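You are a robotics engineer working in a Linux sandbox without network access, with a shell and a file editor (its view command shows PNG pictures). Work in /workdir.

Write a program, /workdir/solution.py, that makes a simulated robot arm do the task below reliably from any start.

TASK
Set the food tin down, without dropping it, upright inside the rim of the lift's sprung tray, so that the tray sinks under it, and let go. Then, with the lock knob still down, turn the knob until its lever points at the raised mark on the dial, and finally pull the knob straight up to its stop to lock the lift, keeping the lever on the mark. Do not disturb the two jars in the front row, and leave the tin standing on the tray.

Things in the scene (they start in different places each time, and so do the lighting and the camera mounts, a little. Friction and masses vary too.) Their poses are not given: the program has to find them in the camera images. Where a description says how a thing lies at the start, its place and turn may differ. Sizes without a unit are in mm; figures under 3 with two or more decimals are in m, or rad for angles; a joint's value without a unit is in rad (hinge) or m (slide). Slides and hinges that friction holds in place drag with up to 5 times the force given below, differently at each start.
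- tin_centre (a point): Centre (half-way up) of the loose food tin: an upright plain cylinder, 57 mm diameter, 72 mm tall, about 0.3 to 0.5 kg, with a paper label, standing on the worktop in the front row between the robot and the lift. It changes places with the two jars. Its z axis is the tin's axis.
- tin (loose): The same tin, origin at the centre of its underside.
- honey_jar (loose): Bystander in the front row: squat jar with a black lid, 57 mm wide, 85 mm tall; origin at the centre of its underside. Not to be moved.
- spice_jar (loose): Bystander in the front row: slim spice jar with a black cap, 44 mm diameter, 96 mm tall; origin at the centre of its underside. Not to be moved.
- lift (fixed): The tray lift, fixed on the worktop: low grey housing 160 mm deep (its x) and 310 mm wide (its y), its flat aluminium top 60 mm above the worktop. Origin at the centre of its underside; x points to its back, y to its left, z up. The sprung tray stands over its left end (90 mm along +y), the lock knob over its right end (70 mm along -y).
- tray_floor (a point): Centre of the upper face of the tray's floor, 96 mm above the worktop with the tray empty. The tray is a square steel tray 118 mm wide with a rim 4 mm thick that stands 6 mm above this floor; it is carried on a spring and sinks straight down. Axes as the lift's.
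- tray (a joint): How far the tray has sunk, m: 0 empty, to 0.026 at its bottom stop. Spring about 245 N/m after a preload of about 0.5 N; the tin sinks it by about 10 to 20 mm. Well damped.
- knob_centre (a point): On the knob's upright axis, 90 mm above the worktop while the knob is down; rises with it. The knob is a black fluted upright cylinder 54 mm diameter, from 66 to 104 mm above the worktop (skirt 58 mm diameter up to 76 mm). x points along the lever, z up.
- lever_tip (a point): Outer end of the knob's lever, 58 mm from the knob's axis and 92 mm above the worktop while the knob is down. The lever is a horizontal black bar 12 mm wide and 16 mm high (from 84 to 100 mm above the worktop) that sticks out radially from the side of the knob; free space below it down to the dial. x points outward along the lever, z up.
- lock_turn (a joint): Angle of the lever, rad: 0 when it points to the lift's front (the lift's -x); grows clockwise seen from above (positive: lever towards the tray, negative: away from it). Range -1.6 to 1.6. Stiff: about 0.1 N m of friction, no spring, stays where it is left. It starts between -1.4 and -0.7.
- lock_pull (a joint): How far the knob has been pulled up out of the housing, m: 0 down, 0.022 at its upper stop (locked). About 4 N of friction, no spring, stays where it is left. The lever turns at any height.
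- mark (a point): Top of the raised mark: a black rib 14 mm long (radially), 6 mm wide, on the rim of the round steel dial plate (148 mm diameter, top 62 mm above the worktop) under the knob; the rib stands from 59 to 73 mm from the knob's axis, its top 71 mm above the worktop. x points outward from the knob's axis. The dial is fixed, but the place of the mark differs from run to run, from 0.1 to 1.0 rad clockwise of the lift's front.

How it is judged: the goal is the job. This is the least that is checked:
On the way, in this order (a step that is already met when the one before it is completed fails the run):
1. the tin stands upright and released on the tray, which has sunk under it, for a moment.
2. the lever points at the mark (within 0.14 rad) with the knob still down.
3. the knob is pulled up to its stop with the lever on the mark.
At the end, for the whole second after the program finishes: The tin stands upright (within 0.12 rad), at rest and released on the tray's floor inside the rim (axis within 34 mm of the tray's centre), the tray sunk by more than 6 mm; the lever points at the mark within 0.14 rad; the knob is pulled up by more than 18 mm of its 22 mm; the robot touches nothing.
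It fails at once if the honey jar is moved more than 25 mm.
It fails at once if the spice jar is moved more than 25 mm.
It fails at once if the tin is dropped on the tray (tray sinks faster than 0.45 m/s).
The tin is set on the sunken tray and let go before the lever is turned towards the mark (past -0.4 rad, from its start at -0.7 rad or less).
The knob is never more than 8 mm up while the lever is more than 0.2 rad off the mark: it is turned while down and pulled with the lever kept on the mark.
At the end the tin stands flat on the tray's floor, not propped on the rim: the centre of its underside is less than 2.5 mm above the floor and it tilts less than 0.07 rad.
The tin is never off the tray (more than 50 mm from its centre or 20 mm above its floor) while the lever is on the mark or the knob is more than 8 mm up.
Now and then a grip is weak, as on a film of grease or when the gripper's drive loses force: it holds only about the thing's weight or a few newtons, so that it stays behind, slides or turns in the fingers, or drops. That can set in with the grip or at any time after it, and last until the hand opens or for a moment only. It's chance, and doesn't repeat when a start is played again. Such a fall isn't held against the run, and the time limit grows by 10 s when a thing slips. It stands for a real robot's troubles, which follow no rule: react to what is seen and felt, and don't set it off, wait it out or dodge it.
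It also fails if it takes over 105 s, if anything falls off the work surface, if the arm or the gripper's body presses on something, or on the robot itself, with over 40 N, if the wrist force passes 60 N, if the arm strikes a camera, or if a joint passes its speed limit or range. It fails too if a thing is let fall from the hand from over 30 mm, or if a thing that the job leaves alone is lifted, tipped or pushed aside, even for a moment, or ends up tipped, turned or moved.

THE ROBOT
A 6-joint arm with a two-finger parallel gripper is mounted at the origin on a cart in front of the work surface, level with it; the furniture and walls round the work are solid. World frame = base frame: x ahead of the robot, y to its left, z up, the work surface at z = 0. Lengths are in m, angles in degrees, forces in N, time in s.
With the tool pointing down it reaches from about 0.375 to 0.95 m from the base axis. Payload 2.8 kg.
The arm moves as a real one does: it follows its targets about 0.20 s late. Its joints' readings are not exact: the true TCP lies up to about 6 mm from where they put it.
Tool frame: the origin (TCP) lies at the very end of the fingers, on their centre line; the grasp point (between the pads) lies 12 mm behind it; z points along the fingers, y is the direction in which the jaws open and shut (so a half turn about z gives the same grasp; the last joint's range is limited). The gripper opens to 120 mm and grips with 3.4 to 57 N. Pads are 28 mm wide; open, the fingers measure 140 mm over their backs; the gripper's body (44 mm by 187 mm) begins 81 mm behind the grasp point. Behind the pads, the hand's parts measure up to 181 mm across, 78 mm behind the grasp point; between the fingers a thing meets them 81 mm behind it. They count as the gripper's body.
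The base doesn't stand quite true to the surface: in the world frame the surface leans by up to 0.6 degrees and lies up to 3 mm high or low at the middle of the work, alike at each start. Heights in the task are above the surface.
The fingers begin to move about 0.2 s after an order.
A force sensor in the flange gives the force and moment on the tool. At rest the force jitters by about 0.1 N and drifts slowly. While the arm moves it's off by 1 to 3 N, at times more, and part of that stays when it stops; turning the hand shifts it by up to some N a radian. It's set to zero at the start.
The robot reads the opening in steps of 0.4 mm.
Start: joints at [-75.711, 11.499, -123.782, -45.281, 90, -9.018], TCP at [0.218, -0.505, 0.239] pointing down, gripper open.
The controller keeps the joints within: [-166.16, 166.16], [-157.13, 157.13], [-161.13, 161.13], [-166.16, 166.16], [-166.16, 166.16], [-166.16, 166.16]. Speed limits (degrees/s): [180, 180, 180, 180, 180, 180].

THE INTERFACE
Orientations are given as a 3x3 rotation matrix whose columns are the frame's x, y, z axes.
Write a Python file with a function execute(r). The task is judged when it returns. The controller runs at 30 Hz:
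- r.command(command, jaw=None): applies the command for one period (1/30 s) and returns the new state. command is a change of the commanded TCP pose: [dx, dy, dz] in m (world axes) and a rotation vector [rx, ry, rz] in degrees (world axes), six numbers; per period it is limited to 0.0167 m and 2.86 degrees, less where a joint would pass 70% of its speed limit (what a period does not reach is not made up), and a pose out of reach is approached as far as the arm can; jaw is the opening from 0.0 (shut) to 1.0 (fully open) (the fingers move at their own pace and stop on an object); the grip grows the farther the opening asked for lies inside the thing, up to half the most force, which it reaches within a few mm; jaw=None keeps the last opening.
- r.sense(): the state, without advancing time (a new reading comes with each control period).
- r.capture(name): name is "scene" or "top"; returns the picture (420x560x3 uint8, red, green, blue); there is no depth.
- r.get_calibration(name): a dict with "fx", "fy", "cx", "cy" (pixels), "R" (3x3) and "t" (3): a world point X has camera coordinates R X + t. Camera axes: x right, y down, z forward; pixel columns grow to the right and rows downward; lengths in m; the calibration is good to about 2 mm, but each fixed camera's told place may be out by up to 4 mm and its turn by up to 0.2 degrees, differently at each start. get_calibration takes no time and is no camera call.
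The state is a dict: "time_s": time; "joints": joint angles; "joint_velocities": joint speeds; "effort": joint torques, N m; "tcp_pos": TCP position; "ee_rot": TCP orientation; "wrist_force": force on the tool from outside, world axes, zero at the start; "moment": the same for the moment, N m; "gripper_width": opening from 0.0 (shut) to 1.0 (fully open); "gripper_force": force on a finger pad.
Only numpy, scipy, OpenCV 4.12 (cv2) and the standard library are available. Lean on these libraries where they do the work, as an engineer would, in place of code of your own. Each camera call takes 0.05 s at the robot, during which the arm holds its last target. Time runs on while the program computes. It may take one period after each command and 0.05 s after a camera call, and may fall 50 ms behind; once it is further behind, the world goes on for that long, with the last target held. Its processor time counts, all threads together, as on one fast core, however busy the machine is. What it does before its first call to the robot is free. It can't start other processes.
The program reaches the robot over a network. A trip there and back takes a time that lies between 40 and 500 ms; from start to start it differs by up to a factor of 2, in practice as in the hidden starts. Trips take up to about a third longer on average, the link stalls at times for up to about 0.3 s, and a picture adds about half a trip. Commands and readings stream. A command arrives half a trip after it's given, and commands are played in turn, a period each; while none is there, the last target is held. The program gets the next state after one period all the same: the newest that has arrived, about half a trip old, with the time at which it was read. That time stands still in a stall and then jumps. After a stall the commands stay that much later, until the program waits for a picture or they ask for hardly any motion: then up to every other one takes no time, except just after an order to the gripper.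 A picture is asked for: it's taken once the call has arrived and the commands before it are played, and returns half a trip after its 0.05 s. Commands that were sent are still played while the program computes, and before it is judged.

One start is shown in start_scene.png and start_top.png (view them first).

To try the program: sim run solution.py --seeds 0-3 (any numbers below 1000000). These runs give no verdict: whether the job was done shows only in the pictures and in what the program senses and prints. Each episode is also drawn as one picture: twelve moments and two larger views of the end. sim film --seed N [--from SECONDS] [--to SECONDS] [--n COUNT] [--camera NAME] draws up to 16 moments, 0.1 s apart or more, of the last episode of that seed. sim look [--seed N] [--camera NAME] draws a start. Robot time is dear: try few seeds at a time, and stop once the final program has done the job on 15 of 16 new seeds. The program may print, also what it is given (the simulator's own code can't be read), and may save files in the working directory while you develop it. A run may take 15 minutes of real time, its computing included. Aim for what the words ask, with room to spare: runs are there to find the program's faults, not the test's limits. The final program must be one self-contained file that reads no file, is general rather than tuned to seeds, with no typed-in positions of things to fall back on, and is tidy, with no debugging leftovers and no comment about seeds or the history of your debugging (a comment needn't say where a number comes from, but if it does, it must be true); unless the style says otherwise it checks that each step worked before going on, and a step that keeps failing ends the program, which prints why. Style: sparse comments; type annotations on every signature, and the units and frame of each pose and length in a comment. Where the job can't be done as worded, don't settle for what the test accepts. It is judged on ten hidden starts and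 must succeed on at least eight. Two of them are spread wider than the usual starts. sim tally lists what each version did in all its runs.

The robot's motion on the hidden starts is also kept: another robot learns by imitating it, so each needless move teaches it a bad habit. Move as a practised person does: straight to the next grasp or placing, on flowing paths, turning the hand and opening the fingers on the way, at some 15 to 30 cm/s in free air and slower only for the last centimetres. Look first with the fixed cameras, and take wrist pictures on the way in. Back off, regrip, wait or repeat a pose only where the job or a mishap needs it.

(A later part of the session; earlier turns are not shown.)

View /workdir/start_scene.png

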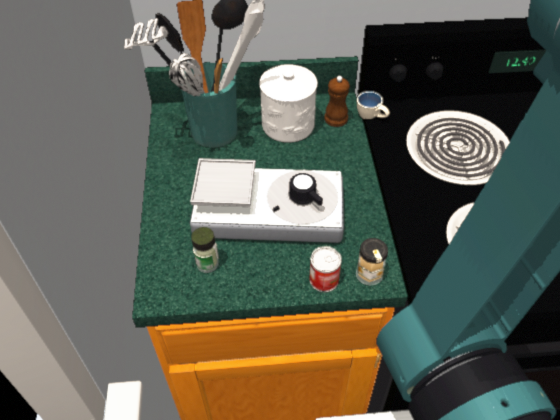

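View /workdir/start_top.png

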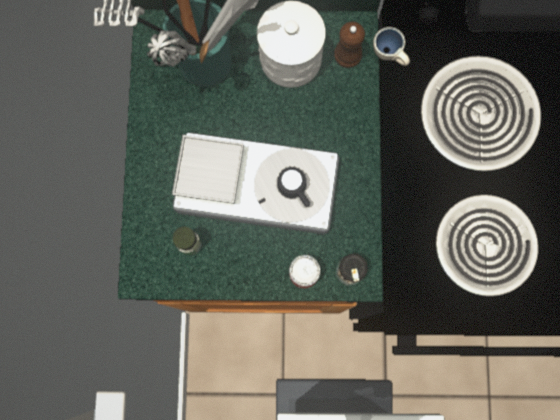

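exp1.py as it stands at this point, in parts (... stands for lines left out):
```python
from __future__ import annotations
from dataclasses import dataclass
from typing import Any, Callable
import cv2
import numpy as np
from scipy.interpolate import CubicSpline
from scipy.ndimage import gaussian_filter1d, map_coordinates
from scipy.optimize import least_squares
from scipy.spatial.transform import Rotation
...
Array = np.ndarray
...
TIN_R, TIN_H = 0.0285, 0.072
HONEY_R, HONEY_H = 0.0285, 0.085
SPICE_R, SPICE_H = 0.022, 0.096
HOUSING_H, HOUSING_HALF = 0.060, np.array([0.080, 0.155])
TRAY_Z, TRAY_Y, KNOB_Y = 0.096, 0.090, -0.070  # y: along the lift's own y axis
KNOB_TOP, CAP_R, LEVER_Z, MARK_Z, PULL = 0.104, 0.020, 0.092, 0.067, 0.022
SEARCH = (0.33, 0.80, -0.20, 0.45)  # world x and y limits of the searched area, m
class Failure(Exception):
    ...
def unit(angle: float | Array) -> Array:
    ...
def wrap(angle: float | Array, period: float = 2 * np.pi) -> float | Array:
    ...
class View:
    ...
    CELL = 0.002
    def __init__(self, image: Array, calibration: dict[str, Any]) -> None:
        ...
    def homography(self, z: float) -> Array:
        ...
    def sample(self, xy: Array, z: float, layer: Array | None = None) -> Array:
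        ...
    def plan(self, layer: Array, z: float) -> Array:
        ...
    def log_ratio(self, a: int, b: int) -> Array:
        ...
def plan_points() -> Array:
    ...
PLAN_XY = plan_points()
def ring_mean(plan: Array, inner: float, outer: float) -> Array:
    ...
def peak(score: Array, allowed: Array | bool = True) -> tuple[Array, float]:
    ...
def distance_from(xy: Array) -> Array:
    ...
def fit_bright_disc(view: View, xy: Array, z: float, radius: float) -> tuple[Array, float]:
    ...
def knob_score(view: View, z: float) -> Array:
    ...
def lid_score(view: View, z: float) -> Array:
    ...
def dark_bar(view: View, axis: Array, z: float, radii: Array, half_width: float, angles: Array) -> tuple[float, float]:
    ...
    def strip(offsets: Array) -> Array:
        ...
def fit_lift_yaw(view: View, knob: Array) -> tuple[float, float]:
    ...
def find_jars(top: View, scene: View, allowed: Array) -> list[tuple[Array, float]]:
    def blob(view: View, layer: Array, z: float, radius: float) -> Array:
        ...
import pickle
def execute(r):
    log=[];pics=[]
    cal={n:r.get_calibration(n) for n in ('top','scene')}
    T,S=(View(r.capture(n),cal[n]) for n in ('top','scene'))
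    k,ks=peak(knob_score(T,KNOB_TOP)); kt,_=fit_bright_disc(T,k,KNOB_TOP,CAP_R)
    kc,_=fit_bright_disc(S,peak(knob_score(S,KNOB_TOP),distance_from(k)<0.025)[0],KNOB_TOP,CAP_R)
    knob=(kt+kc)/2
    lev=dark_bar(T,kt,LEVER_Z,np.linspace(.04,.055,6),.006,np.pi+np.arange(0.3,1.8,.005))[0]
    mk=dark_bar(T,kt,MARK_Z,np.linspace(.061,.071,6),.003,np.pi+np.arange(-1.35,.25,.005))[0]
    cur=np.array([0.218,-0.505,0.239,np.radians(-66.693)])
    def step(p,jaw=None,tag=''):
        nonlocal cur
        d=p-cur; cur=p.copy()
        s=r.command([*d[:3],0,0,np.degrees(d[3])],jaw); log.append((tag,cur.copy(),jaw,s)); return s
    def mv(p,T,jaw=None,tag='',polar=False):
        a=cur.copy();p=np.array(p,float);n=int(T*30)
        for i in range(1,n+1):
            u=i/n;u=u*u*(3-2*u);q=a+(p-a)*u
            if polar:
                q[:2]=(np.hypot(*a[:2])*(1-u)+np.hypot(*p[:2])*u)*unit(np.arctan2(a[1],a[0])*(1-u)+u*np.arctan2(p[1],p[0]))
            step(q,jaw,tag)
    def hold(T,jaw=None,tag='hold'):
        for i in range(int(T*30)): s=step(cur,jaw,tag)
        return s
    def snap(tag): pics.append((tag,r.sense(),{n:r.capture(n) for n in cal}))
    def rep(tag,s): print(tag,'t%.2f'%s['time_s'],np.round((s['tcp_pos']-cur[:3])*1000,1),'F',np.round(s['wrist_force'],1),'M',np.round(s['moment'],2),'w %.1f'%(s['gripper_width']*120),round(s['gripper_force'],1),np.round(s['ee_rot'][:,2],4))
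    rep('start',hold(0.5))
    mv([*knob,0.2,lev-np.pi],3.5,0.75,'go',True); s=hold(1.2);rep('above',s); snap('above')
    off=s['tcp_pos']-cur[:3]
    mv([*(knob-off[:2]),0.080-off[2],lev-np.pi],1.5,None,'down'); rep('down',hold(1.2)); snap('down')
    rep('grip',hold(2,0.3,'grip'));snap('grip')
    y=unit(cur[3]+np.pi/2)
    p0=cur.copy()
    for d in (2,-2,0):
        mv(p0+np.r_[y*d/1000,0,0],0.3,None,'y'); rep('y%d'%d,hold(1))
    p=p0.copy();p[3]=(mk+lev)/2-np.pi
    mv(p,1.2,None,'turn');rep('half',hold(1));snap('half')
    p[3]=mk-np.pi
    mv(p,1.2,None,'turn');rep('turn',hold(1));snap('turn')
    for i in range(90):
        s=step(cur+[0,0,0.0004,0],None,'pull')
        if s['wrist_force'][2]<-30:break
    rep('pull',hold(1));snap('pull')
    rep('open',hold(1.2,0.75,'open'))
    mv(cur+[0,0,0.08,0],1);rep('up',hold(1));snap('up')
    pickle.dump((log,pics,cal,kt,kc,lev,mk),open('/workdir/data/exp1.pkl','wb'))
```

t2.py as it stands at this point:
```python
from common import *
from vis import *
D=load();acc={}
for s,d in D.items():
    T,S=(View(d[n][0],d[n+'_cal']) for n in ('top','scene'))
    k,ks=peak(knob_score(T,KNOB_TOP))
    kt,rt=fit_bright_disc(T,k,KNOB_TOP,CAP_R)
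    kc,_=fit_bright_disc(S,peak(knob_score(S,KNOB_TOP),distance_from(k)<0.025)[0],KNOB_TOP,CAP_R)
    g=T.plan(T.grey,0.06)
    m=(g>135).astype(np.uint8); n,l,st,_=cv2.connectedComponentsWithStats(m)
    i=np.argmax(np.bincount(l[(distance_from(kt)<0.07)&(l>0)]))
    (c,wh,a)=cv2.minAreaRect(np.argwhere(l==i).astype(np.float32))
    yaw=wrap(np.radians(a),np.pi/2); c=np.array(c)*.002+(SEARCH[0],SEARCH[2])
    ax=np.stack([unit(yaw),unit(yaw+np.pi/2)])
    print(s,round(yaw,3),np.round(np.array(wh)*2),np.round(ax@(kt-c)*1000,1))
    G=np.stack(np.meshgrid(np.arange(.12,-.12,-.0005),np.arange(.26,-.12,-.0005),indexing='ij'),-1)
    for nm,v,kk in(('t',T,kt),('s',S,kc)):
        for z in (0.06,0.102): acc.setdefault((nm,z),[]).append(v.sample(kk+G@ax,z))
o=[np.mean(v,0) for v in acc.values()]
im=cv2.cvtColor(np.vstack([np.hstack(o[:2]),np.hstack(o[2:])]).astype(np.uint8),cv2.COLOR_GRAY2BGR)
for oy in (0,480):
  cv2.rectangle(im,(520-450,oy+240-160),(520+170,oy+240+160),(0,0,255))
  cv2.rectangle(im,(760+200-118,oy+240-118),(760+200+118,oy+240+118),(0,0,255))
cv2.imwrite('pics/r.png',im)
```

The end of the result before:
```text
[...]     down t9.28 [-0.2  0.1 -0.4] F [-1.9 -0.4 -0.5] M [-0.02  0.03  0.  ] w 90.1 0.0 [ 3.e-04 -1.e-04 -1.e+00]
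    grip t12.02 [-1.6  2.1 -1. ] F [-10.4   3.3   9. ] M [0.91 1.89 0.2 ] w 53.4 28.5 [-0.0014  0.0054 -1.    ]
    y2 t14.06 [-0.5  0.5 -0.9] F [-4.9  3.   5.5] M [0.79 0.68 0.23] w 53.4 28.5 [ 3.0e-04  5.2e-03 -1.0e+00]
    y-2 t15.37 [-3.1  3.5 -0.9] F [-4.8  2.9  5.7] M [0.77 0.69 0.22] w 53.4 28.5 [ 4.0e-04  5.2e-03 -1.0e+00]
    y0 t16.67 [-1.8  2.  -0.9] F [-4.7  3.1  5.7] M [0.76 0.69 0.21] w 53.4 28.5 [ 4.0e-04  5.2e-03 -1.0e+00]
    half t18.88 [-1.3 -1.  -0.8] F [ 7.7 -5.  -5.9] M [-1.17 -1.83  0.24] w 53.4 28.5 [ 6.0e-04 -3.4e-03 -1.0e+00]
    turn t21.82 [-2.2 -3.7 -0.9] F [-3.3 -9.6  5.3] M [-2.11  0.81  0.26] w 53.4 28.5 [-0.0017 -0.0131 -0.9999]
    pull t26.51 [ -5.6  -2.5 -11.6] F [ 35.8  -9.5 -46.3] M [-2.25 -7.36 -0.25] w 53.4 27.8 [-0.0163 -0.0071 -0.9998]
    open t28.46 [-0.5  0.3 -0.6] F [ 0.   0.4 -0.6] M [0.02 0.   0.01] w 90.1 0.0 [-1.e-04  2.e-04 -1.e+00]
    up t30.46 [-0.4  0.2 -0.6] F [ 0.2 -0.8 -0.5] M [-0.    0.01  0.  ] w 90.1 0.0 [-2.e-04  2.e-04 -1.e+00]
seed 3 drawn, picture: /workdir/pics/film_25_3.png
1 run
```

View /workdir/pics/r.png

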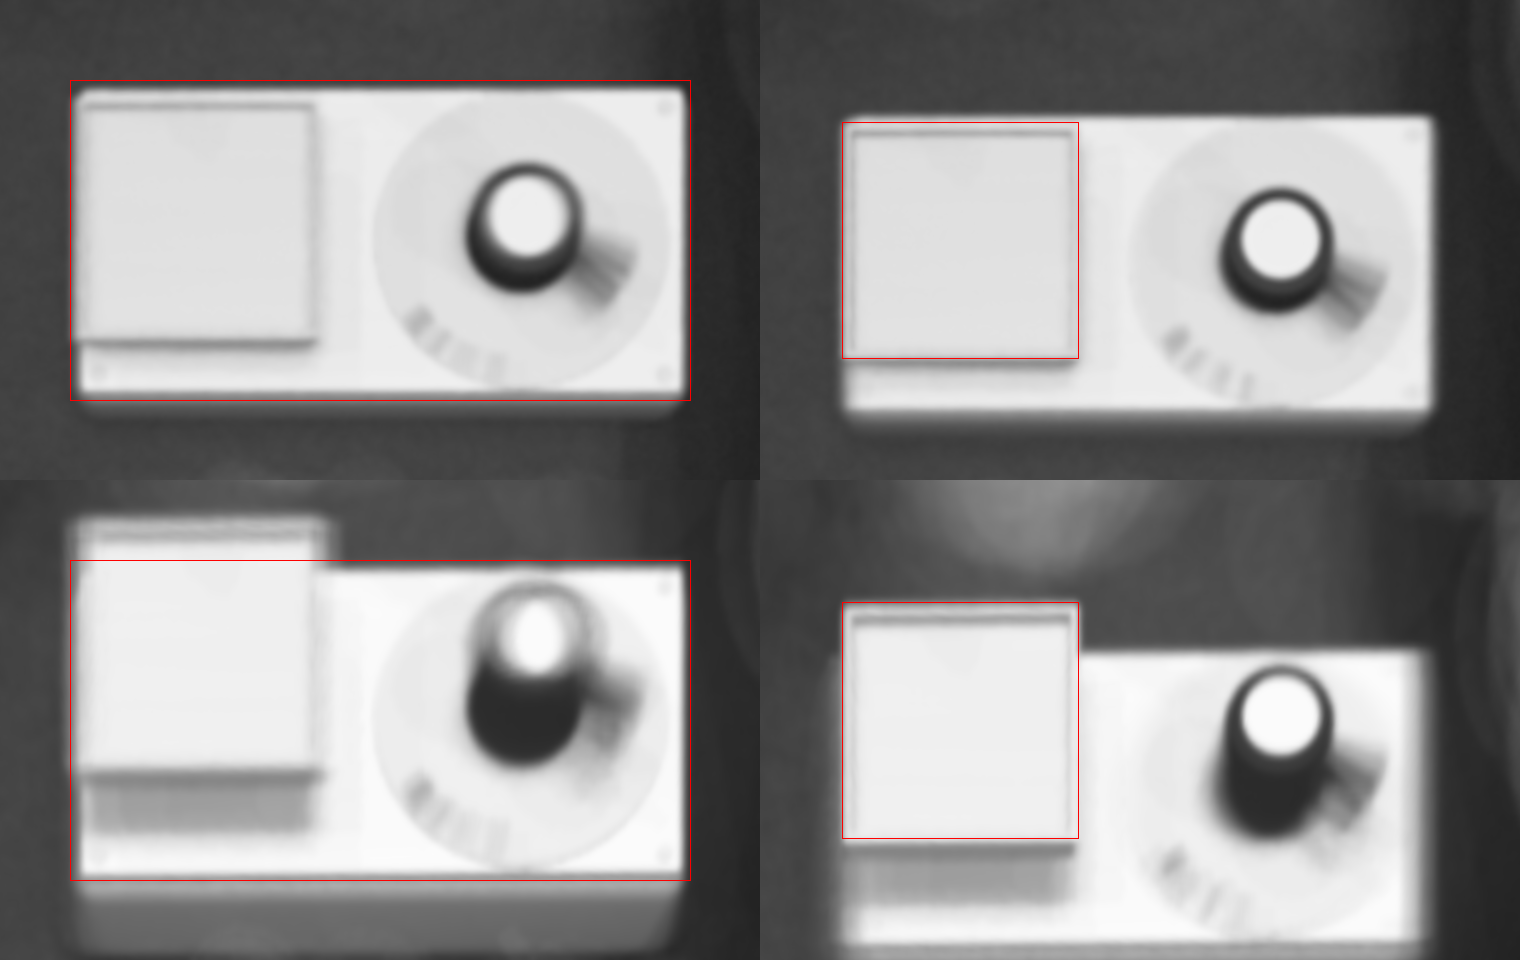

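```bash
cd /workdir; cat > plot.py <<'E'
import numpy as np,cv2
def plot(t,panels,fn,W=1600,H=200):
    rows=[];cols=[(0,0,220),(0,150,0),(220,0,0),(0,0,0),(200,0,200),(0,160,200)]
    for name,Y in panels:
        Y=np.array(Y,float).reshape(len(t),-1);im=np.full((H,W,3),255,np.uint8);lo,hi=np.nanmin(Y),np.nanmax(Y)+1e-9
        X=lambda a:(60+(a-t[0])/(t[-1]-t[0])*(W-70))
        for s in range(int(t[0])+1,int(t[-1])+1):
            cv2.line(im,(int(X(s)),0),(int(X(s)),H),(225,225,225));cv2.putText(im,str(s),(int(X(s)),H-3),0,.35,(0,0,0))
        for v in np.linspace(lo,hi,5):
            y=int(H-15-(v-lo)/(hi-lo)*(H-30));cv2.line(im,(60,y),(W,y),(225,225,225));cv2.putText(im,'%.3g'%v,(2,y+4),0,.4,(0,0,0))
        for j in range(Y.shape[1]):
            cv2.polylines(im,[np.c_[X(np.array(t)),H-15-(Y[:,j]-lo)/(hi-lo)*(H-30)].astype(np.int32)],False,cols[j],1,cv2.LINE_AA)
        cv2.putText(im,name,(70,12),0,.5,(0,0,0));rows.append(im)
    cv2.imwrite(fn,np.vstack(rows))
E
python3 -c "
import pickle,numpy as np,cv2
from plot import plot
log,pics,cal,kt,kc,lev,mk=pickle.load(open('data/exp1.pkl','rb'))
g=lambda k:np.array([l[3][k] for l in log]);C=np.array([l[1] for l in log]);t=g('time_s')
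yaw=np.arctan2(g('ee_rot')[:,1,0],g('ee_rot')[:,0,0])
plot(t,[('err',np.clip((g('tcp_pos')-C[:,:3])*1000,-15,15)),('z',np.clip(np.c_[C[:,2],g('tcp_pos')[:,2]],0,.125)),('yaw',np.c_[C[:,3],yaw]),('F',g('wrist_force')),('M',g('moment')),('w',np.c_[g('gripper_width')*120,g('gripper_force')])],'pics/p.png')
for l in log:
  if l[0]=='pull': s=l[3];print(round(s['time_s'],2),round(l[1][2]*1000,1),np.round(s['tcp_pos']*1000,1),np.round(s['wrist_force'],1))
print(kt,kc,[ (p[0],p[1]['joints'].round(1)) for p in pics])
rows=[np.hstack([cv2.resize(p[2][n][40:300,180:500,::-1],None,fx=1.25,fy=1.25,interpolation=cv2.INTER_CUBIC) for n in ('scene','top')]) for p in pics]+[np.zeros((325,800,3),np.uint8)]
cv2.imwrite('pics/r.png',np.vstack([np.hstack(rows[i:i+2]) for i in range(0,8,2)]))
" | awk 'NR%3==0 || /array/'
```

View /workdir/pics/p.png

View /workdir/pics/r.png

View /workdir/pics/film_25_3.png

```text
22.71 81.7 [605.9  12.2  79.6] [-3.6 -9.3  5.5]
22.81 82.9 [605.8  12.2  79.6] [-3.2 -9.4  5.2]
22.91 84.1 [605.8  12.2  79.6] [-3.1 -9.3  5.1]
23.01 85.3 [605.9  12.3  79.6] [-3.2 -9.5  5.4]
23.11 86.5 [605.8  12.2  79.6] [-3.4 -9.4  5.4]
23.21 87.7 [605.9  12.2  79.6] [-3.3 -9.5  5.4]
23.31 88.9 [605.7  12.3  79.6] [-0.8 -9.5  2.2]
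23.42 90.1 [605.4  12.5  79.7] [  7.1 -10.4  -9.1]
23.52 91.3 [605.3  12.5  80.1] [ 10.8 -10.3 -13.9]
23.61 92.5 [605.3  12.5  81.1] [ 11.1 -10.5 -14. ]
23.7 93.7 [605.3  12.6  82.2] [ 10.2  -9.7 -13.5]
23.81 94.9 [605.3  12.6  83.5] [ 10.   -9.9 -13.6]
23.91 96.1 [605.3  12.6  84.7] [ 10.3  -9.9 -13.5]
24.02 97.3 [605.3  12.6  86. ] [ 10.8  -9.9 -13.4]
24.11 98.5 [605.3  12.6  87.1] [ 10.8  -9.8 -14. ]
24.21 99.7 [605.3  12.6  88.2] [ 10.4  -9.8 -13.7]
24.32 100.9 [605.3  12.6  89.6] [ 10.7  -9.6 -13.7]
24.41 102.1 [605.3  12.6  90.7] [ 10.9  -9.6 -13.7]
24.52 103.3 [605.3  12.6  92. ] [ 11.2 -10.2 -13.6]
24.62 104.5 [605.3  12.6  93.2] [ 11.3  -9.9 -13.6]
24.71 105.7 [605.3  12.7  94.2] [ 11.1 -10.4 -13.6]
24.82 106.9 [605.3  12.7  95.5] [ 11.3  -9.7 -14.1]
24.91 108.1 [605.3  12.7  96.6] [ 11.4  -9.8 -14.1]
25.01 109.3 [605.3  12.7  97.8] [ 11.6  -9.4 -13.4]
25.11 110.5 [605.3  12.7  99. ] [ 11.8  -9.  -13.7]
25.22 111.7 [605.3  12.7 100.3] [ 12.7  -9.5 -14.1]
25.31 112.9 [605.3  12.7 101.4] [ 12.4 -10.2 -13.8]
25.4 114.1 [605.   12.9 101.8] [ 17.7 -10.1 -21.7]
25.52 115.3 [604.5  13.1 102.1] [ 24.1 -10.5 -30.1]
[0.60679615 0.01410755] [0.60856294 0.01747078] [('above', array([  -6.7,   22.3, -116.7,  -49. ,   90. ,  -47.6])), ('down', array([  -6.6,   38. , -119.1,  -67.1,   90. ,  -47.6])), ('grip', array([  -6.6,   38. , -119.2,  -67.1,   90.3,  -47.7])), ('half', array([  -6.7,   38.1, -119.3,  -67.4,   89.8,   -3.9])), ('turn', array([  -6.7,   38. , -119.3,  -67.3,   89.2,   39.9])), ('pull', array([  -6.7,   34.2, -119.3,  -62.6,   89.5,   40.1])), ('up', array([  -6.6,   22.9, -116.8,  -49.7,   90. ,   40. ]))]
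```

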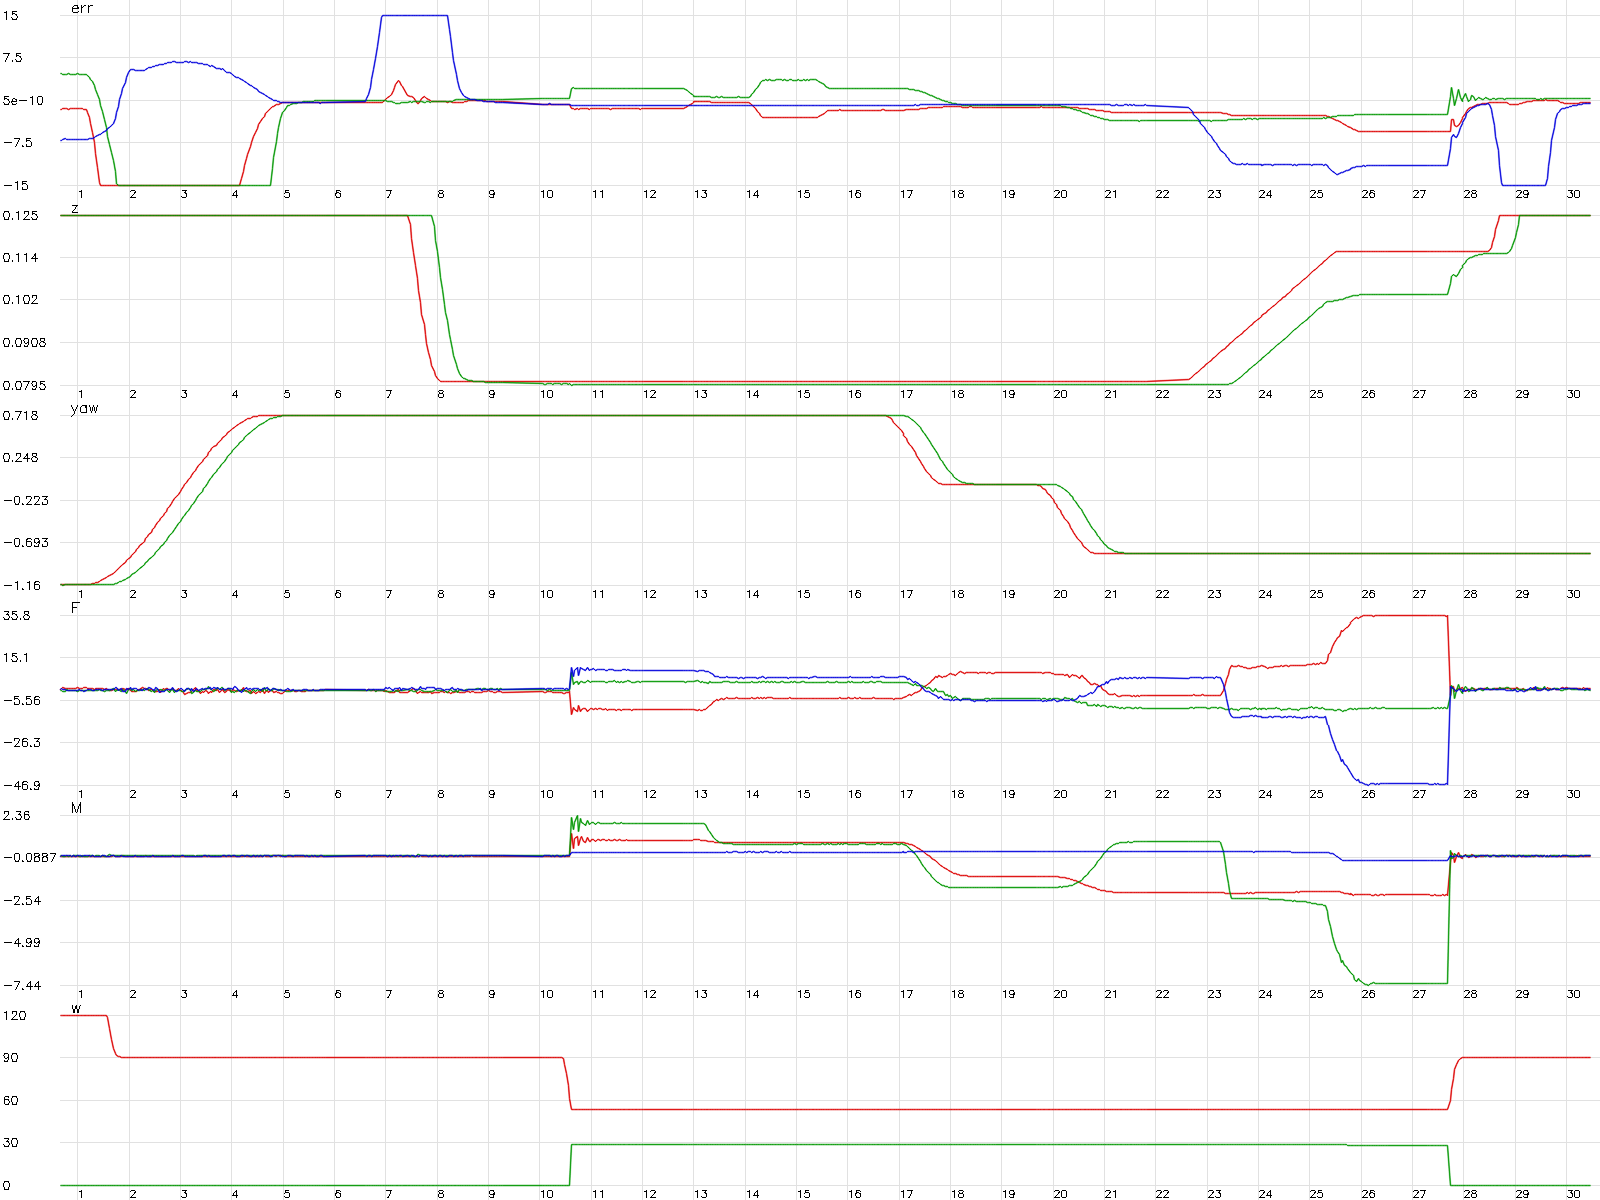

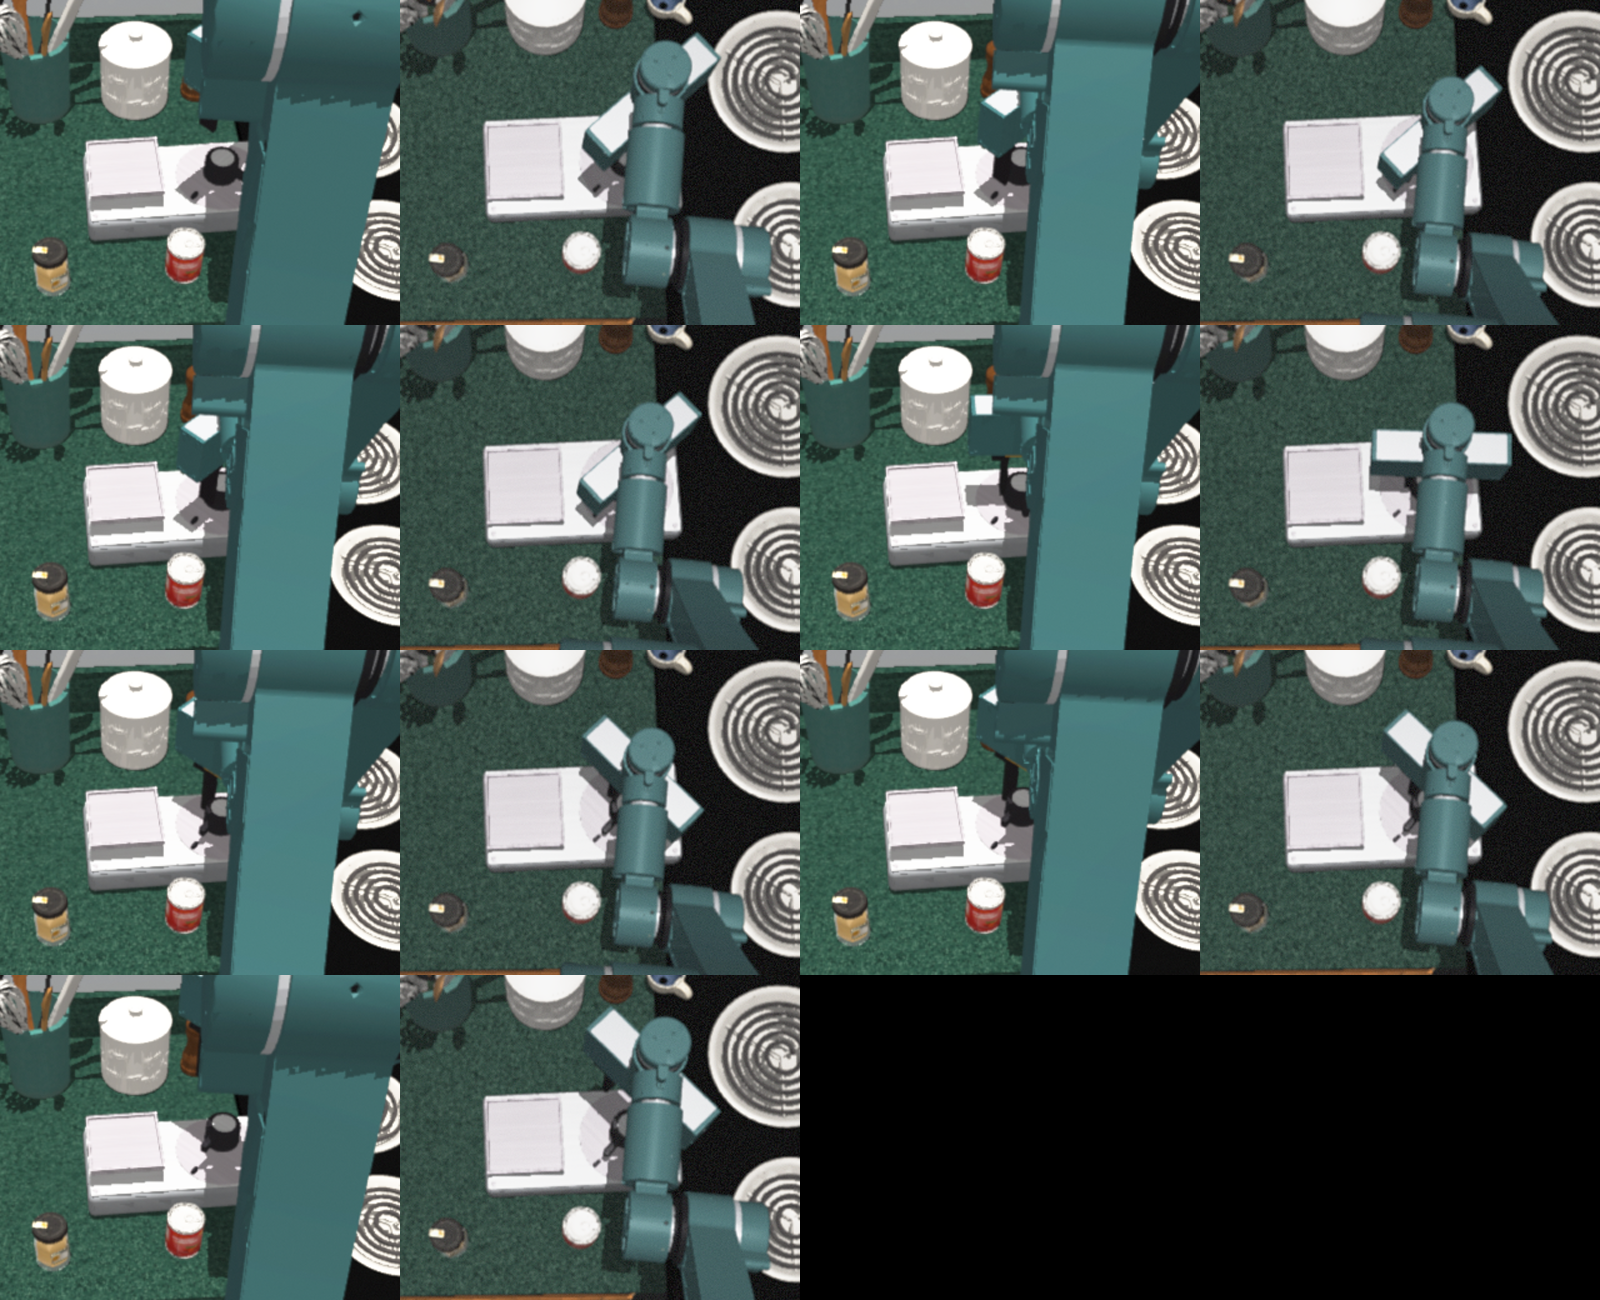

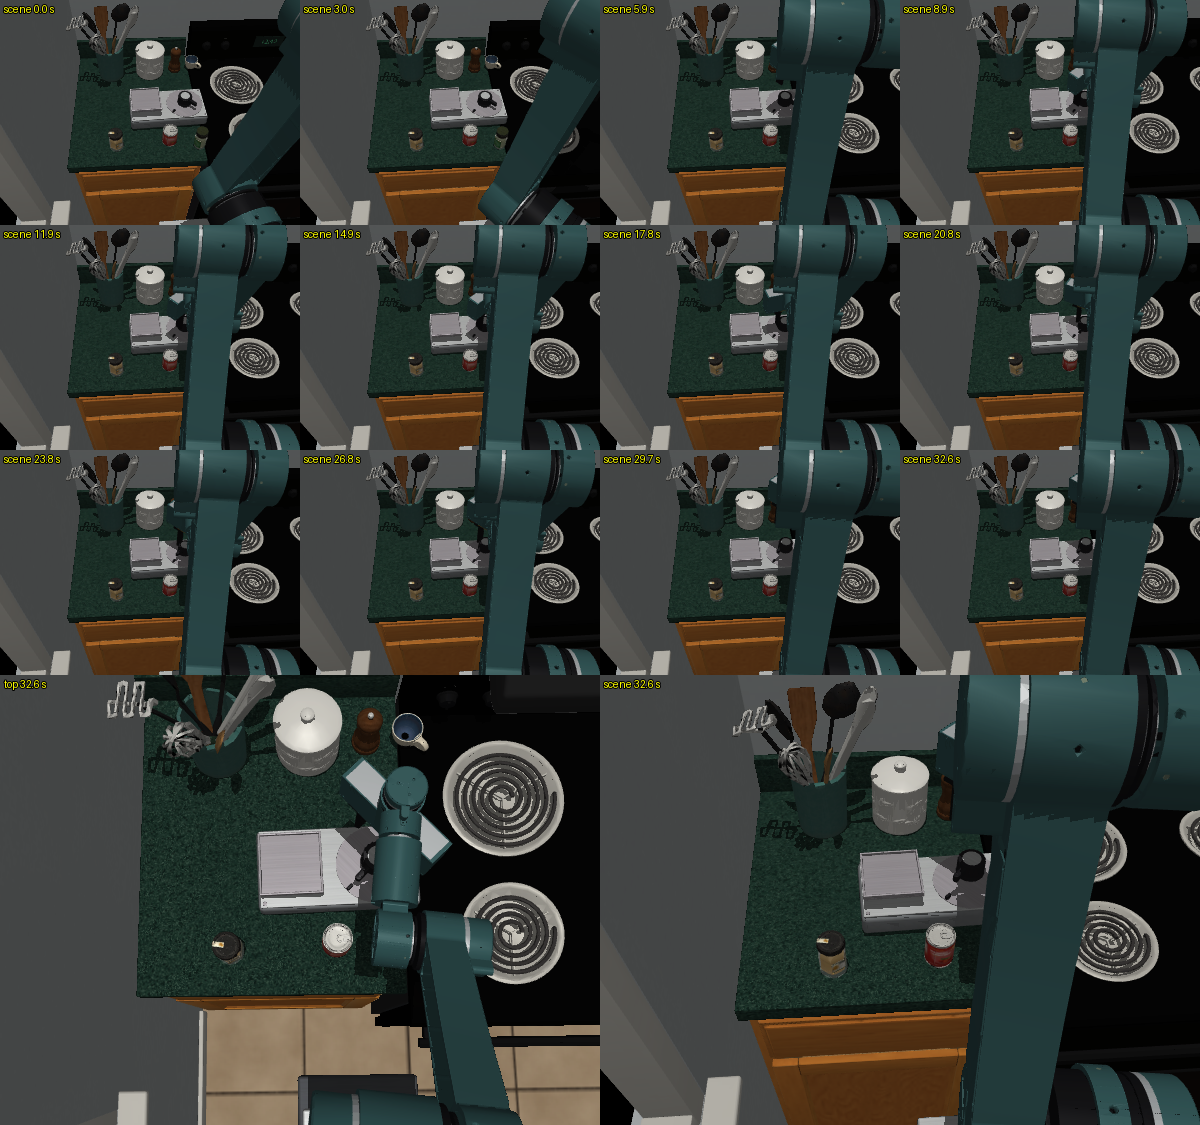

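```bash
cd /workdir; python3 -c "
import pickle,numpy as np,cv2
np.set_printoptions(linewidth=200,suppress=True)
log,pics,cal,kt,kc,lev,mk=pickle.load(open('data/exp1.pkl','rb'))
for i,l in enumerate(log):
  s=l[3];t=s['time_s']
  if (t<2.2 and i%4==0) or (10.2<t<10.9) or (12.5<t<17 and i%6==0) or (17<t<24 and i%6==0): print(l[0],round(t,2),np.round(l[1][:3]*1000,1),np.round(s['tcp_pos']*1000,1),np.round(s['joints'],2),np.round(s['effort'],1),np.round(s['wrist_force'],1),np.round(s['moment'][2],3),round(s['gripper_width']*120,1))
"
```

```text
hold 0.65 [ 218. -505.  239.] [ 216.4 -500.3  231.9] [ -75.71   11.78 -124.16  -45.01   90.     -9.02] [  0.1 -23.4  15.1  -3.8   0.   -0. ] [-0.3 -0.9 -0.3] -0.005 120.0
hold 0.78 [ 218. -505.  239.] [ 216.4 -500.4  232. ] [ -75.71   11.78 -124.15  -45.02   90.     -9.02] [  0.1 -23.4  15.1  -3.8   0.   -0. ] [-0.  -0.7 -0.7] 0.004 120.0
hold 0.92 [ 218. -505.  239.] [ 216.5 -500.5  232.1] [ -75.71   11.78 -124.15  -45.02   90.     -9.02] [  0.1 -23.4  15.1  -3.8  -0.   -0. ] [-0.2 -0.8 -0.8] -0.002 120.0
hold 1.05 [ 218. -505.  239.] [ 216.4 -500.5  232.1] [ -75.71   11.78 -124.15  -45.02   90.     -9.02] [  0.1 -23.4  15.2  -3.8   0.    0. ] [ 0.3 -0.8 -0.9] 0.003 120.0
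go 1.19 [ 218.7 -504.8  239. ] [ 216.4 -500.5  232.1] [ -75.71   11.78 -124.15  -45.02   90.     -9.02] [  0.1 -23.4  15.1  -3.8   0.   -0. ] [-0.  -0.8 -0.7] 0.004 120.0
go 1.32 [ 223.9 -503.   238.6] [ 216.4 -500.4  232. ] [ -75.71   11.78 -124.15  -45.02   90.     -9.02] [  0.1 -23.4  15.1  -3.8   0.    0. ] [-0.2 -0.7 -0.8] -0.005 120.0
go 1.44 [ 233.8 -499.5  238. ] [ 216.4 -500.4  232. ] [ -75.71   11.78 -124.15  -45.02   90.     -9.02] [  0.6 -23.3  15.2  -3.8  -0.   -0. ] [-0.  -0.9 -0.6] -0.014 120.0
go 1.57 [ 248.1 -494.1  237.1] [ 216.4 -500.4  232. ] [ -75.71   11.78 -124.15  -45.02   90.     -9.02] [ 12.4 -27.8  20.8  -5.1   0.   -0.6] [-0.4 -1.1 -0.3] -0.003 118.1
go 1.73 [ 266.1 -486.6  236. ] [ 221.4 -499.2  232.7] [ -75.16   11.79 -124.05  -45.01   89.99   -9.37] [ 12.7 -27.2  24.3  -7.5   0.1  -0.8] [-0.2 -1.5  0.3] -0.004 92.7
go 1.85 [ 287.2 -476.7  234.6] [ 231.3 -498.4  235.8] [ -74.13   11.78 -123.78  -45.25   89.99   -9.93] [ 12.7 -16.8  23.2  -6.8   0.1  -0.8] [-0.5 -1.6 -0. ] 0.012 90.1
go 1.98 [ 311.  -464.4  233. ] [ 245.6 -494.4  237.9] [ -72.56   11.81 -123.56  -45.43   89.99  -10.78] [12.6 -3.5 23.5 -6.8  0.1 -0.8] [-0.1 -0.6 -0.3] -0.006 90.1
go 2.12 [ 336.8 -449.3  231.3] [ 263.2 -487.4  236.5] [ -70.59   12.19 -123.35  -45.59   89.99  -11.88] [12.8 -6.4 23.8 -6.9  0.1 -0.9] [-1.3 -1.5  0.2] 0.0 90.1
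grip 10.22 [608.   15.9  80.5] [607.2  16.1  79.8] [  -6.64   38.05 -119.14  -67.15   90.    -47.65] [  1.3 -17.8   2.6  -6.8   0.6   0.6] [-1.6 -0.9  0.1] -0.003 90.1
grip 10.25 [608.   15.9  80.5] [607.2  16.2  79.7] [  -6.64   38.05 -119.14  -67.14   90.    -47.65] [  1.1 -17.8   2.6  -6.8   0.6   0.6] [-1.8 -1.  -0.4] 0.003 90.1
grip 10.28 [608.   15.9  80.5] [607.2  16.1  79.7] [  -6.64   38.05 -119.14  -67.14   90.    -47.65] [  1.  -17.8   2.6  -6.8   0.6   0.6] [-1.8 -1.1  0.2] -0.008 90.1
grip 10.32 [608.   15.9  80.5] [607.3  16.2  79.8] [  -6.63   38.04 -119.14  -67.15   90.    -47.65] [  0.7 -17.8   2.6  -6.8   0.6   0.6] [-2.  -0.8 -0.2] -0.001 90.1
grip 10.35 [608.   15.9  80.5] [607.3  16.1  79.8] [  -6.64   38.04 -119.14  -67.14   90.    -47.65] [  0.6 -17.8   2.6  -6.8   0.6   0.6] [-1.8 -1.1 -0.1] 0.004 90.1
grip 10.38 [608.   15.9  80.5] [607.3  16.1  79.8] [  -6.64   38.05 -119.14  -67.15   90.    -47.65] [  0.4 -17.8   2.6  -6.8   0.6   0.7] [-2.  -1.  -0.2] -0.002 90.1
grip 10.42 [608.   15.9  80.5] [607.2  16.1  79.7] [  -6.64   38.05 -119.14  -67.14   90.    -47.65] [  0.4 -17.8   2.6  -6.8   0.6   0.7] [-2.1 -1.  -0.1] -0.005 90.1
grip 10.46 [608.   15.9  80.5] [607.2  16.1  79.7] [  -6.64   38.05 -119.14  -67.15   90.    -47.65] [  0.4 -17.8   2.6  -6.8   0.6   0.7] [-2.2 -0.9 -0.1] 0.007 89.0
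grip 10.48 [608.   15.9  80.5] [607.2  16.1  79.7] [  -6.64   38.05 -119.14  -67.14   90.    -47.65] [  0.4 -17.8   2.6  -6.8   0.6   0.7] [-2.2 -0.9 -0.3] -0.003 85.2
grip 10.52 [608.   15.9  80.5] [607.3  16.1  79.8] [  -6.64   38.05 -119.14  -67.14   90.    -47.65] [  0.4 -17.8   2.6  -6.8   0.6   0.6] [-2.  -1.  -0.1] 0.001 78.5
grip 10.55 [608.   15.9  80.5] [607.2  16.2  79.7] [  -6.64   38.05 -119.14  -67.14   90.    -47.65] [  0.4 -17.8   2.6  -6.8   0.6   0.7] [-2.  -0.8 -0.3] 0.006 70.3
grip 10.58 [608.   15.9  80.5] [607.2  16.1  79.7] [  -6.64   38.05 -119.14  -67.14   90.    -47.65] [  0.4 -17.8   2.6  -6.8   0.6   0.7] [-1.6 -0.7 -0.2] 0.012 61.3
grip 10.62 [608.   15.9  80.5] [606.5  18.   79.5] [  -6.62   38.   -119.2   -67.05   90.39  -47.7 ] [  0.4 -17.8   3.1  -6.8  -0.4   0.7] [-12.7   8.   10. ] 0.207 53.4
grip 10.65 [608.   15.9  80.5] [606.5  18.1  79.5] [  -6.54   38.01 -119.23  -67.13   90.19  -47.69] [  0.4 -17.7   6.1  -6.8  -0.    0.7] [-9.1  2.2  6.1] 0.176 53.4
grip 10.68 [608.   15.9  80.5] [606.5  18.   79.5] [  -6.6    38.   -119.24  -67.13   90.31  -47.7 ] [  0.4 -17.7   4.3  -6.8  -0.    0.7] [-10.4   2.9   9. ] 0.196 53.4
grip 10.72 [608.   15.9  80.5] [606.6  18.   79.5] [  -6.61   38.01 -119.23  -67.11   90.35  -47.7 ] [  0.4 -17.8   4.3  -6.8  -0.    0.6] [-11.2   3.6  10.4] 0.194 53.4
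grip 10.76 [608.   15.9  80.5] [606.4  18.   79.5] [  -6.56   38.   -119.25  -67.13   90.22  -47.69] [  0.4 -17.7   4.3  -6.8  -0.    0.7] [-8.4  2.1  6.5] 0.177 53.4
grip 10.79 [608.   15.9  80.5] [606.5  18.   79.5] [  -6.6    38.01 -119.23  -67.12   90.32  -47.69] [  0.4 -17.7   4.3  -6.8  -0.    0.7] [-11.1   3.6  10.3] 0.181 53.4
grip 10.82 [608.   15.9  80.5] [606.5  18.   79.5] [  -6.62   38.   -119.24  -67.12   90.35  -47.7 ] [  0.4 -17.7   4.3  -6.8  -0.    0.7] [-10.3   3.6  10. ] 0.192 53.4
grip 10.85 [608.   15.9  80.5] [606.5  18.   79.5] [  -6.58   38.   -119.23  -67.12   90.28  -47.69] [  0.4 -17.7   4.3  -6.8  -0.    0.7] [-9.8  3.1  9.1] 0.189 53.4
grip 10.88 [608.   15.9  80.5] [606.5  18.   79.5] [  -6.58   38.   -119.24  -67.13   90.27  -47.69] [  0.4 -17.7   4.3  -6.8  -0.    0.6] [-9.8  2.8  9. ] 0.195 53.4
y 12.9 [607.5  16.6  80.5] [606.5  18.   79.6] [  -6.59   38.   -119.24  -67.13   90.3   -47.7 ] [  0.4 -17.7   4.3  -6.8  -0.    0.7] [-10.2   3.5   8.7] 0.192 53.4
hold 13.1 [606.7  17.4  80.5] [606.5  18.   79.5] [  -6.59   38.   -119.24  -67.12   90.3   -47.7 ] [  0.6 -17.9   4.2  -6.8  -0.    0.7] [-10.4   3.3   8.9] 0.184 53.4
hold 13.3 [606.7  17.4  80.5] [606.4  18.   79.5] [  -6.59   38.   -119.27  -67.17   90.3   -47.7 ] [  4.4 -20.9   3.2  -6.8  -0.    1. ] [-8.2  3.2  7.6] 0.189 53.4
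hold 13.5 [606.7  17.4  80.5] [606.3  17.9  79.6] [  -6.6    38.01 -119.34  -67.32   90.3   -47.64] [  6.4 -22.8   2.6  -6.5  -0.    1. ] [-5.2  3.   5.6] 0.225 53.4
hold 13.71 [606.7  17.4  80.5] [606.2  18.   79.5] [  -6.6    38.01 -119.35  -67.34   90.3   -47.63] [  6.6 -23.    2.4  -6.4  -0.    1. ] [-4.6  2.9  5.2] 0.217 53.4
hold 13.9 [606.7  17.4  80.5] [606.3  18.   79.6] [  -6.6    38.01 -119.35  -67.34   90.3   -47.63] [  6.6 -23.    2.4  -6.4  -0.    1. ] [-4.8  3.1  5.3] 0.219 53.4
y 14.1 [606.8  17.3  80.5] [606.3  18.   79.6] [  -6.6    38.01 -119.35  -67.35   90.3   -47.63] [  6.6 -23.    2.4  -6.5  -0.    1. ] [-4.8  3.2  5.6] 0.231 53.4
y 14.29 [609.   14.8  80.5] [606.3  17.9  79.6] [  -6.6    38.01 -119.35  -67.35   90.3   -47.63] [  6.6 -23.    2.3  -6.4  -0.    1. ] [-4.5  3.1  5.2] 0.233 53.4
hold 14.51 [609.4  14.4  80.5] [606.3  17.9  79.6] [  -6.6    38.01 -119.35  -67.34   90.3   -47.63] [  2.6 -19.9   6.   -5.8  -0.    0.7] [-4.5  3.3  5.2] 0.216 53.4
hold 14.71 [609.4  14.4  80.5] [606.3  17.9  79.6] [  -6.6    38.01 -119.35  -67.34   90.3   -47.63] [ -4.8 -13.4  14.6  -4.   -0.   -0.4] [-4.7  3.2  5.2] 0.23 53.4
hold 14.91 [609.4  14.4  80.5] [606.3  18.   79.6] [  -6.6    38.01 -119.35  -67.34   90.3   -47.63] [ -5.6 -12.5  16.6  -3.5  -0.   -0.7] [-4.7  3.3  5.4] 0.217 53.4
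hold 15.11 [609.4  14.4  80.5] [606.3  17.9  79.6] [  -6.6    38.01 -119.35  -67.35   90.3   -47.65] [ -5.7 -12.4  16.8  -3.4  -0.   -0.6] [-4.9  3.3  5.4] 0.22 53.4
hold 15.3 [609.4  14.4  80.5] [606.2  18.   79.5] [  -6.6    38.01 -119.35  -67.34   90.3   -47.65] [ -5.7 -12.4  16.8  -3.4  -0.   -0.6] [-4.9  3.1  5.6] 0.217 53.4
y 15.51 [608.8  15.   80.5] [606.3  17.9  79.6] [  -6.6    38.01 -119.35  -67.35   90.3   -47.65] [ -5.7 -12.4  16.8  -3.4  -0.   -0.6] [-4.8  3.1  5.4] 0.215 53.4
hold 15.71 [608.   15.9  80.5] [606.3  17.9  79.6] [  -6.6    38.01 -119.35  -67.34   90.3   -47.65] [ -5.4 -12.6  16.6  -3.4  -0.   -0.6] [-4.8  2.9  5.3] 0.211 53.4
hold 15.89 [608.   15.9  80.5] [606.2  17.9  79.5] [  -6.6    38.01 -119.35  -67.34   90.3   -47.65] [ -1.6 -15.7  12.9  -4.1  -0.   -0.2] [-4.6  2.9  5.6] 0.205 53.4
hold 16.11 [608.   15.9  80.5] [606.3  17.9  79.6] [  -6.6    38.01 -119.35  -67.35   90.3   -47.65] [  0.3 -17.5  10.   -4.8  -0.    0.2] [-4.9  3.   5.4] 0.204 53.4
hold 16.31 [608.   15.9  80.5] [606.3  18.   79.6] [  -6.6    38.01 -119.35  -67.34   90.3   -47.65] [  0.4 -17.7   9.6  -4.9  -0.    0.3] [-4.7  3.2  5.4] 0.212 53.4
hold 16.51 [608.   15.9  80.5] [606.3  18.   79.6] [  -6.6    38.01 -119.35  -67.34   90.3   -47.65] [  0.4 -17.7   9.6  -4.9  -0.    0.3] [-4.6  2.9  5.2] 0.198 53.4
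turn 16.7 [608.   15.9  80.5] [606.3  17.9  79.6] [  -6.6    38.01 -119.35  -67.34   90.3   -47.65] [  0.4 -17.7   9.6  -4.9  -0.    0.3] [-4.8  3.1  5.7] 0.207 53.4
turn 16.89 [608.   15.9  80.5] [606.3  17.9  79.6] [  -6.6    38.01 -119.35  -67.34   90.3   -47.66] [  0.4 -17.7   9.6  -4.9  -0.    0.3] [-5.2  3.1  5.3] 0.2 53.4
turn 17.09 [608.   15.9  80.5] [606.3  17.9  79.6] [  -6.6    38.01 -119.35  -67.35   90.29  -47.42] [  0.4 -17.7   9.6  -4.9  -0.    1.1] [-4.3  3.2  5.9] 0.218 53.4
turn 17.31 [608.   15.9  80.5] [606.4  17.6  79.6] [  -6.61   38.02 -119.33  -67.35   90.25  -43.28] [  0.4 -17.7   9.6  -4.9  -0.    1.3] [-2.1  2.6  3.3] 0.253 53.4
turn 17.49 [608.   15.9  80.5] [606.6  17.2  79.6] [  -6.62   38.04 -119.31  -67.37   90.18  -36.  ] [  0.4 -17.7   9.6  -4.9  -0.    1.4] [ 1.   1.1 -1. ] 0.256 53.4
turn 17.7 [608.   15.9  80.5] [606.7  16.4  79.6] [  -6.64   38.05 -119.29  -67.38   90.06  -25.41] [  0.4 -17.7   9.6  -4.9  -0.    1.4] [ 5.7 -0.2 -3.3] 0.261 53.4
hold 17.9 [608.   15.9  80.5] [606.8  15.7  79.7] [  -6.66   38.06 -119.28  -67.39   89.94  -15.3 ] [  0.4 -17.7   9.6  -4.9  -0.    1.3] [ 6.  -3.5 -5.3] 0.26 53.4
hold 18.1 [608.   15.9  80.5] [606.8  15.2  79.7] [  -6.67   38.06 -119.27  -67.39   89.86   -7.7 ] [  0.4 -17.8   9.6  -4.9  -0.    1.1] [ 6.1 -3.8 -5.3] 0.254 53.4
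hold 18.31 [608.   15.9  80.5] [606.8  15.   79.7] [  -6.68   38.06 -119.27  -67.39   89.82   -4.54] [  0.4 -17.8   9.6  -4.9  -0.    1. ] [ 7.8 -4.6 -5.5] 0.244 53.4
hold 18.5 [608.   15.9  80.5] [606.8  14.9  79.7] [  -6.68   38.06 -119.27  -67.39   89.81   -4.03] [  0.4 -17.8   9.6  -4.9  -0.1   1. ] [ 7.7 -5.3 -5.9] 0.244 53.4
hold 18.7 [608.   15.9  80.5] [606.8  15.   79.7] [  -6.68   38.06 -119.27  -67.39   89.81   -3.96] [  0.4 -17.8   9.6  -4.9  -0.    1. ] [ 7.6 -4.9 -6. ] 0.246 53.4
turn 19.68 [608.   15.9  80.5] [606.8  15.   79.7] [  -6.68   38.06 -119.27  -67.39   89.81   -3.94] [  0.4 -17.8   9.6  -4.9  -0.    1. ] [ 7.9 -4.8 -5.9] 0.233 53.4
turn 19.87 [608.   15.9  80.5] [606.8  15.   79.7] [  -6.68   38.06 -119.27  -67.39   89.81   -3.94] [  0.4 -17.8   9.6  -4.9  -0.    1. ] [ 7.7 -5.1 -6.1] 0.24 53.4
turn 20.07 [608.   15.9  80.5] [606.8  14.9  79.7] [  -6.68   38.06 -119.27  -67.39   89.81   -3.47] [  0.4 -17.8   9.6  -4.9  -0.    1.2] [ 7.1 -4.8 -6.2] 0.245 53.4
turn 20.27 [608.   15.9  80.5] [606.7  14.7  79.7] [  -6.68   38.06 -119.27  -67.39   89.75    0.81] [  0.4 -17.8   9.6  -4.9   0.2   1.4] [ 6.6 -4.9 -6. ] 0.266 53.4
turn 20.47 [608.   15.9  80.5] [606.6  14.1  79.7] [  -6.7    38.06 -119.28  -67.39   89.65    8.62] [  0.4 -17.7   9.6  -4.9   0.4   1.4] [ 6.1 -6.6 -4.9] 0.279 53.4
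turn 20.67 [608.   15.9  80.5] [606.5  13.5  79.7] [  -6.71   38.05 -119.29  -67.38   89.52   18.83] [  0.4 -17.7   9.6  -4.9   0.7   1.3] [ 3.6 -8.1 -2.7] 0.265 53.4
hold 20.87 [608.   15.9  80.5] [606.2  12.9  79.6] [  -6.71   38.04 -119.31  -67.37   89.39   28.62] [  0.4 -17.7   9.6  -4.9   1.    1.3] [ 1.9 -7.5  0.8] 0.276 53.4
hold 21.07 [608.   15.9  80.5] [606.   12.4  79.6] [  -6.72   38.02 -119.33  -67.35   89.29   36.14] [  0.4 -17.7   9.6  -4.9   1.3   1.1] [-2.2 -9.2  2.7] 0.256 53.4
hold 21.27 [608.   15.9  80.5] [605.9  12.3  79.6] [  -6.72   38.02 -119.34  -67.35   89.25   39.23] [  0.4 -17.7   9.6  -4.9   1.3   1.1] [-3.9 -9.   4.4] 0.254 53.4
hold 21.47 [608.   15.9  80.5] [605.8  12.2  79.6] [  -6.72   38.02 -119.34  -67.35   89.25   39.79] [  0.4 -17.7   9.6  -4.9   1.4   1.1] [-3.5 -9.2  5.1] 0.251 53.4
hold 21.68 [608.   15.9  80.5] [605.8  12.2  79.6] [  -6.72   38.01 -119.34  -67.35   89.25   39.87] [  0.4 -17.7   9.6  -4.9   1.4   1.1] [-3.7 -9.4  5.2] 0.25 53.4
pull 22.64 [608.   15.9  80.9] [605.9  12.2  79.6] [  -6.72   38.01 -119.34  -67.35   89.25   39.88] [  0.4 -17.7   9.6  -4.9   1.4   1.1] [-3.2 -9.5  5.1] 0.246 53.4
pull 22.84 [608.   15.9  83.3] [605.8  12.2  79.6] [  -6.72   38.01 -119.34  -67.35   89.24   39.88] [  0.4 -17.7   9.6  -4.9   1.4   1.1] [-3.2 -9.4  5.2] 0.259 53.4
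pull 23.05 [608.   15.9  85.7] [605.8  12.2  79.6] [  -6.72   38.02 -119.34  -67.35   89.24   39.88] [  0.4 -30.3   9.4  -3.5   1.4   1.1] [-3.4 -9.6  5.2] 0.25 53.4
pull 23.24 [608.   15.9  88.1] [605.9  12.2  79.6] [  -6.72   38.01 -119.34  -67.35   89.25   39.88] [  0.4 -51.8   9.2  -0.4   1.4   1.1] [-3.4 -9.2  5.2] 0.258 53.4
pull 23.44 [608.   15.9  90.5] [605.4  12.5  79.8] [  -6.73   37.91 -119.3   -67.03   89.32   39.89] [  0.4 -57.3   9.1  -0.6   1.4   1.1] [  9.1 -10.3 -11.5] 0.247 53.4
pull 23.64 [608.   15.9  92.9] [605.3  12.5  81.5] [  -6.74   37.65 -119.29  -66.71   89.34   39.89] [  0.4 -58.3   9.   -0.6   1.4   1.1] [ 11.   -9.7 -13.9] 0.249 53.4
pull 23.85 [608.   15.9  95.3] [605.3  12.6  84. ] [  -6.73   37.29 -119.3   -66.36   89.34   39.89] [  0.4 -58.1   9.1  -0.6   1.4   1.1] [  9.9 -10.  -13.3] 0.239 53.4
```

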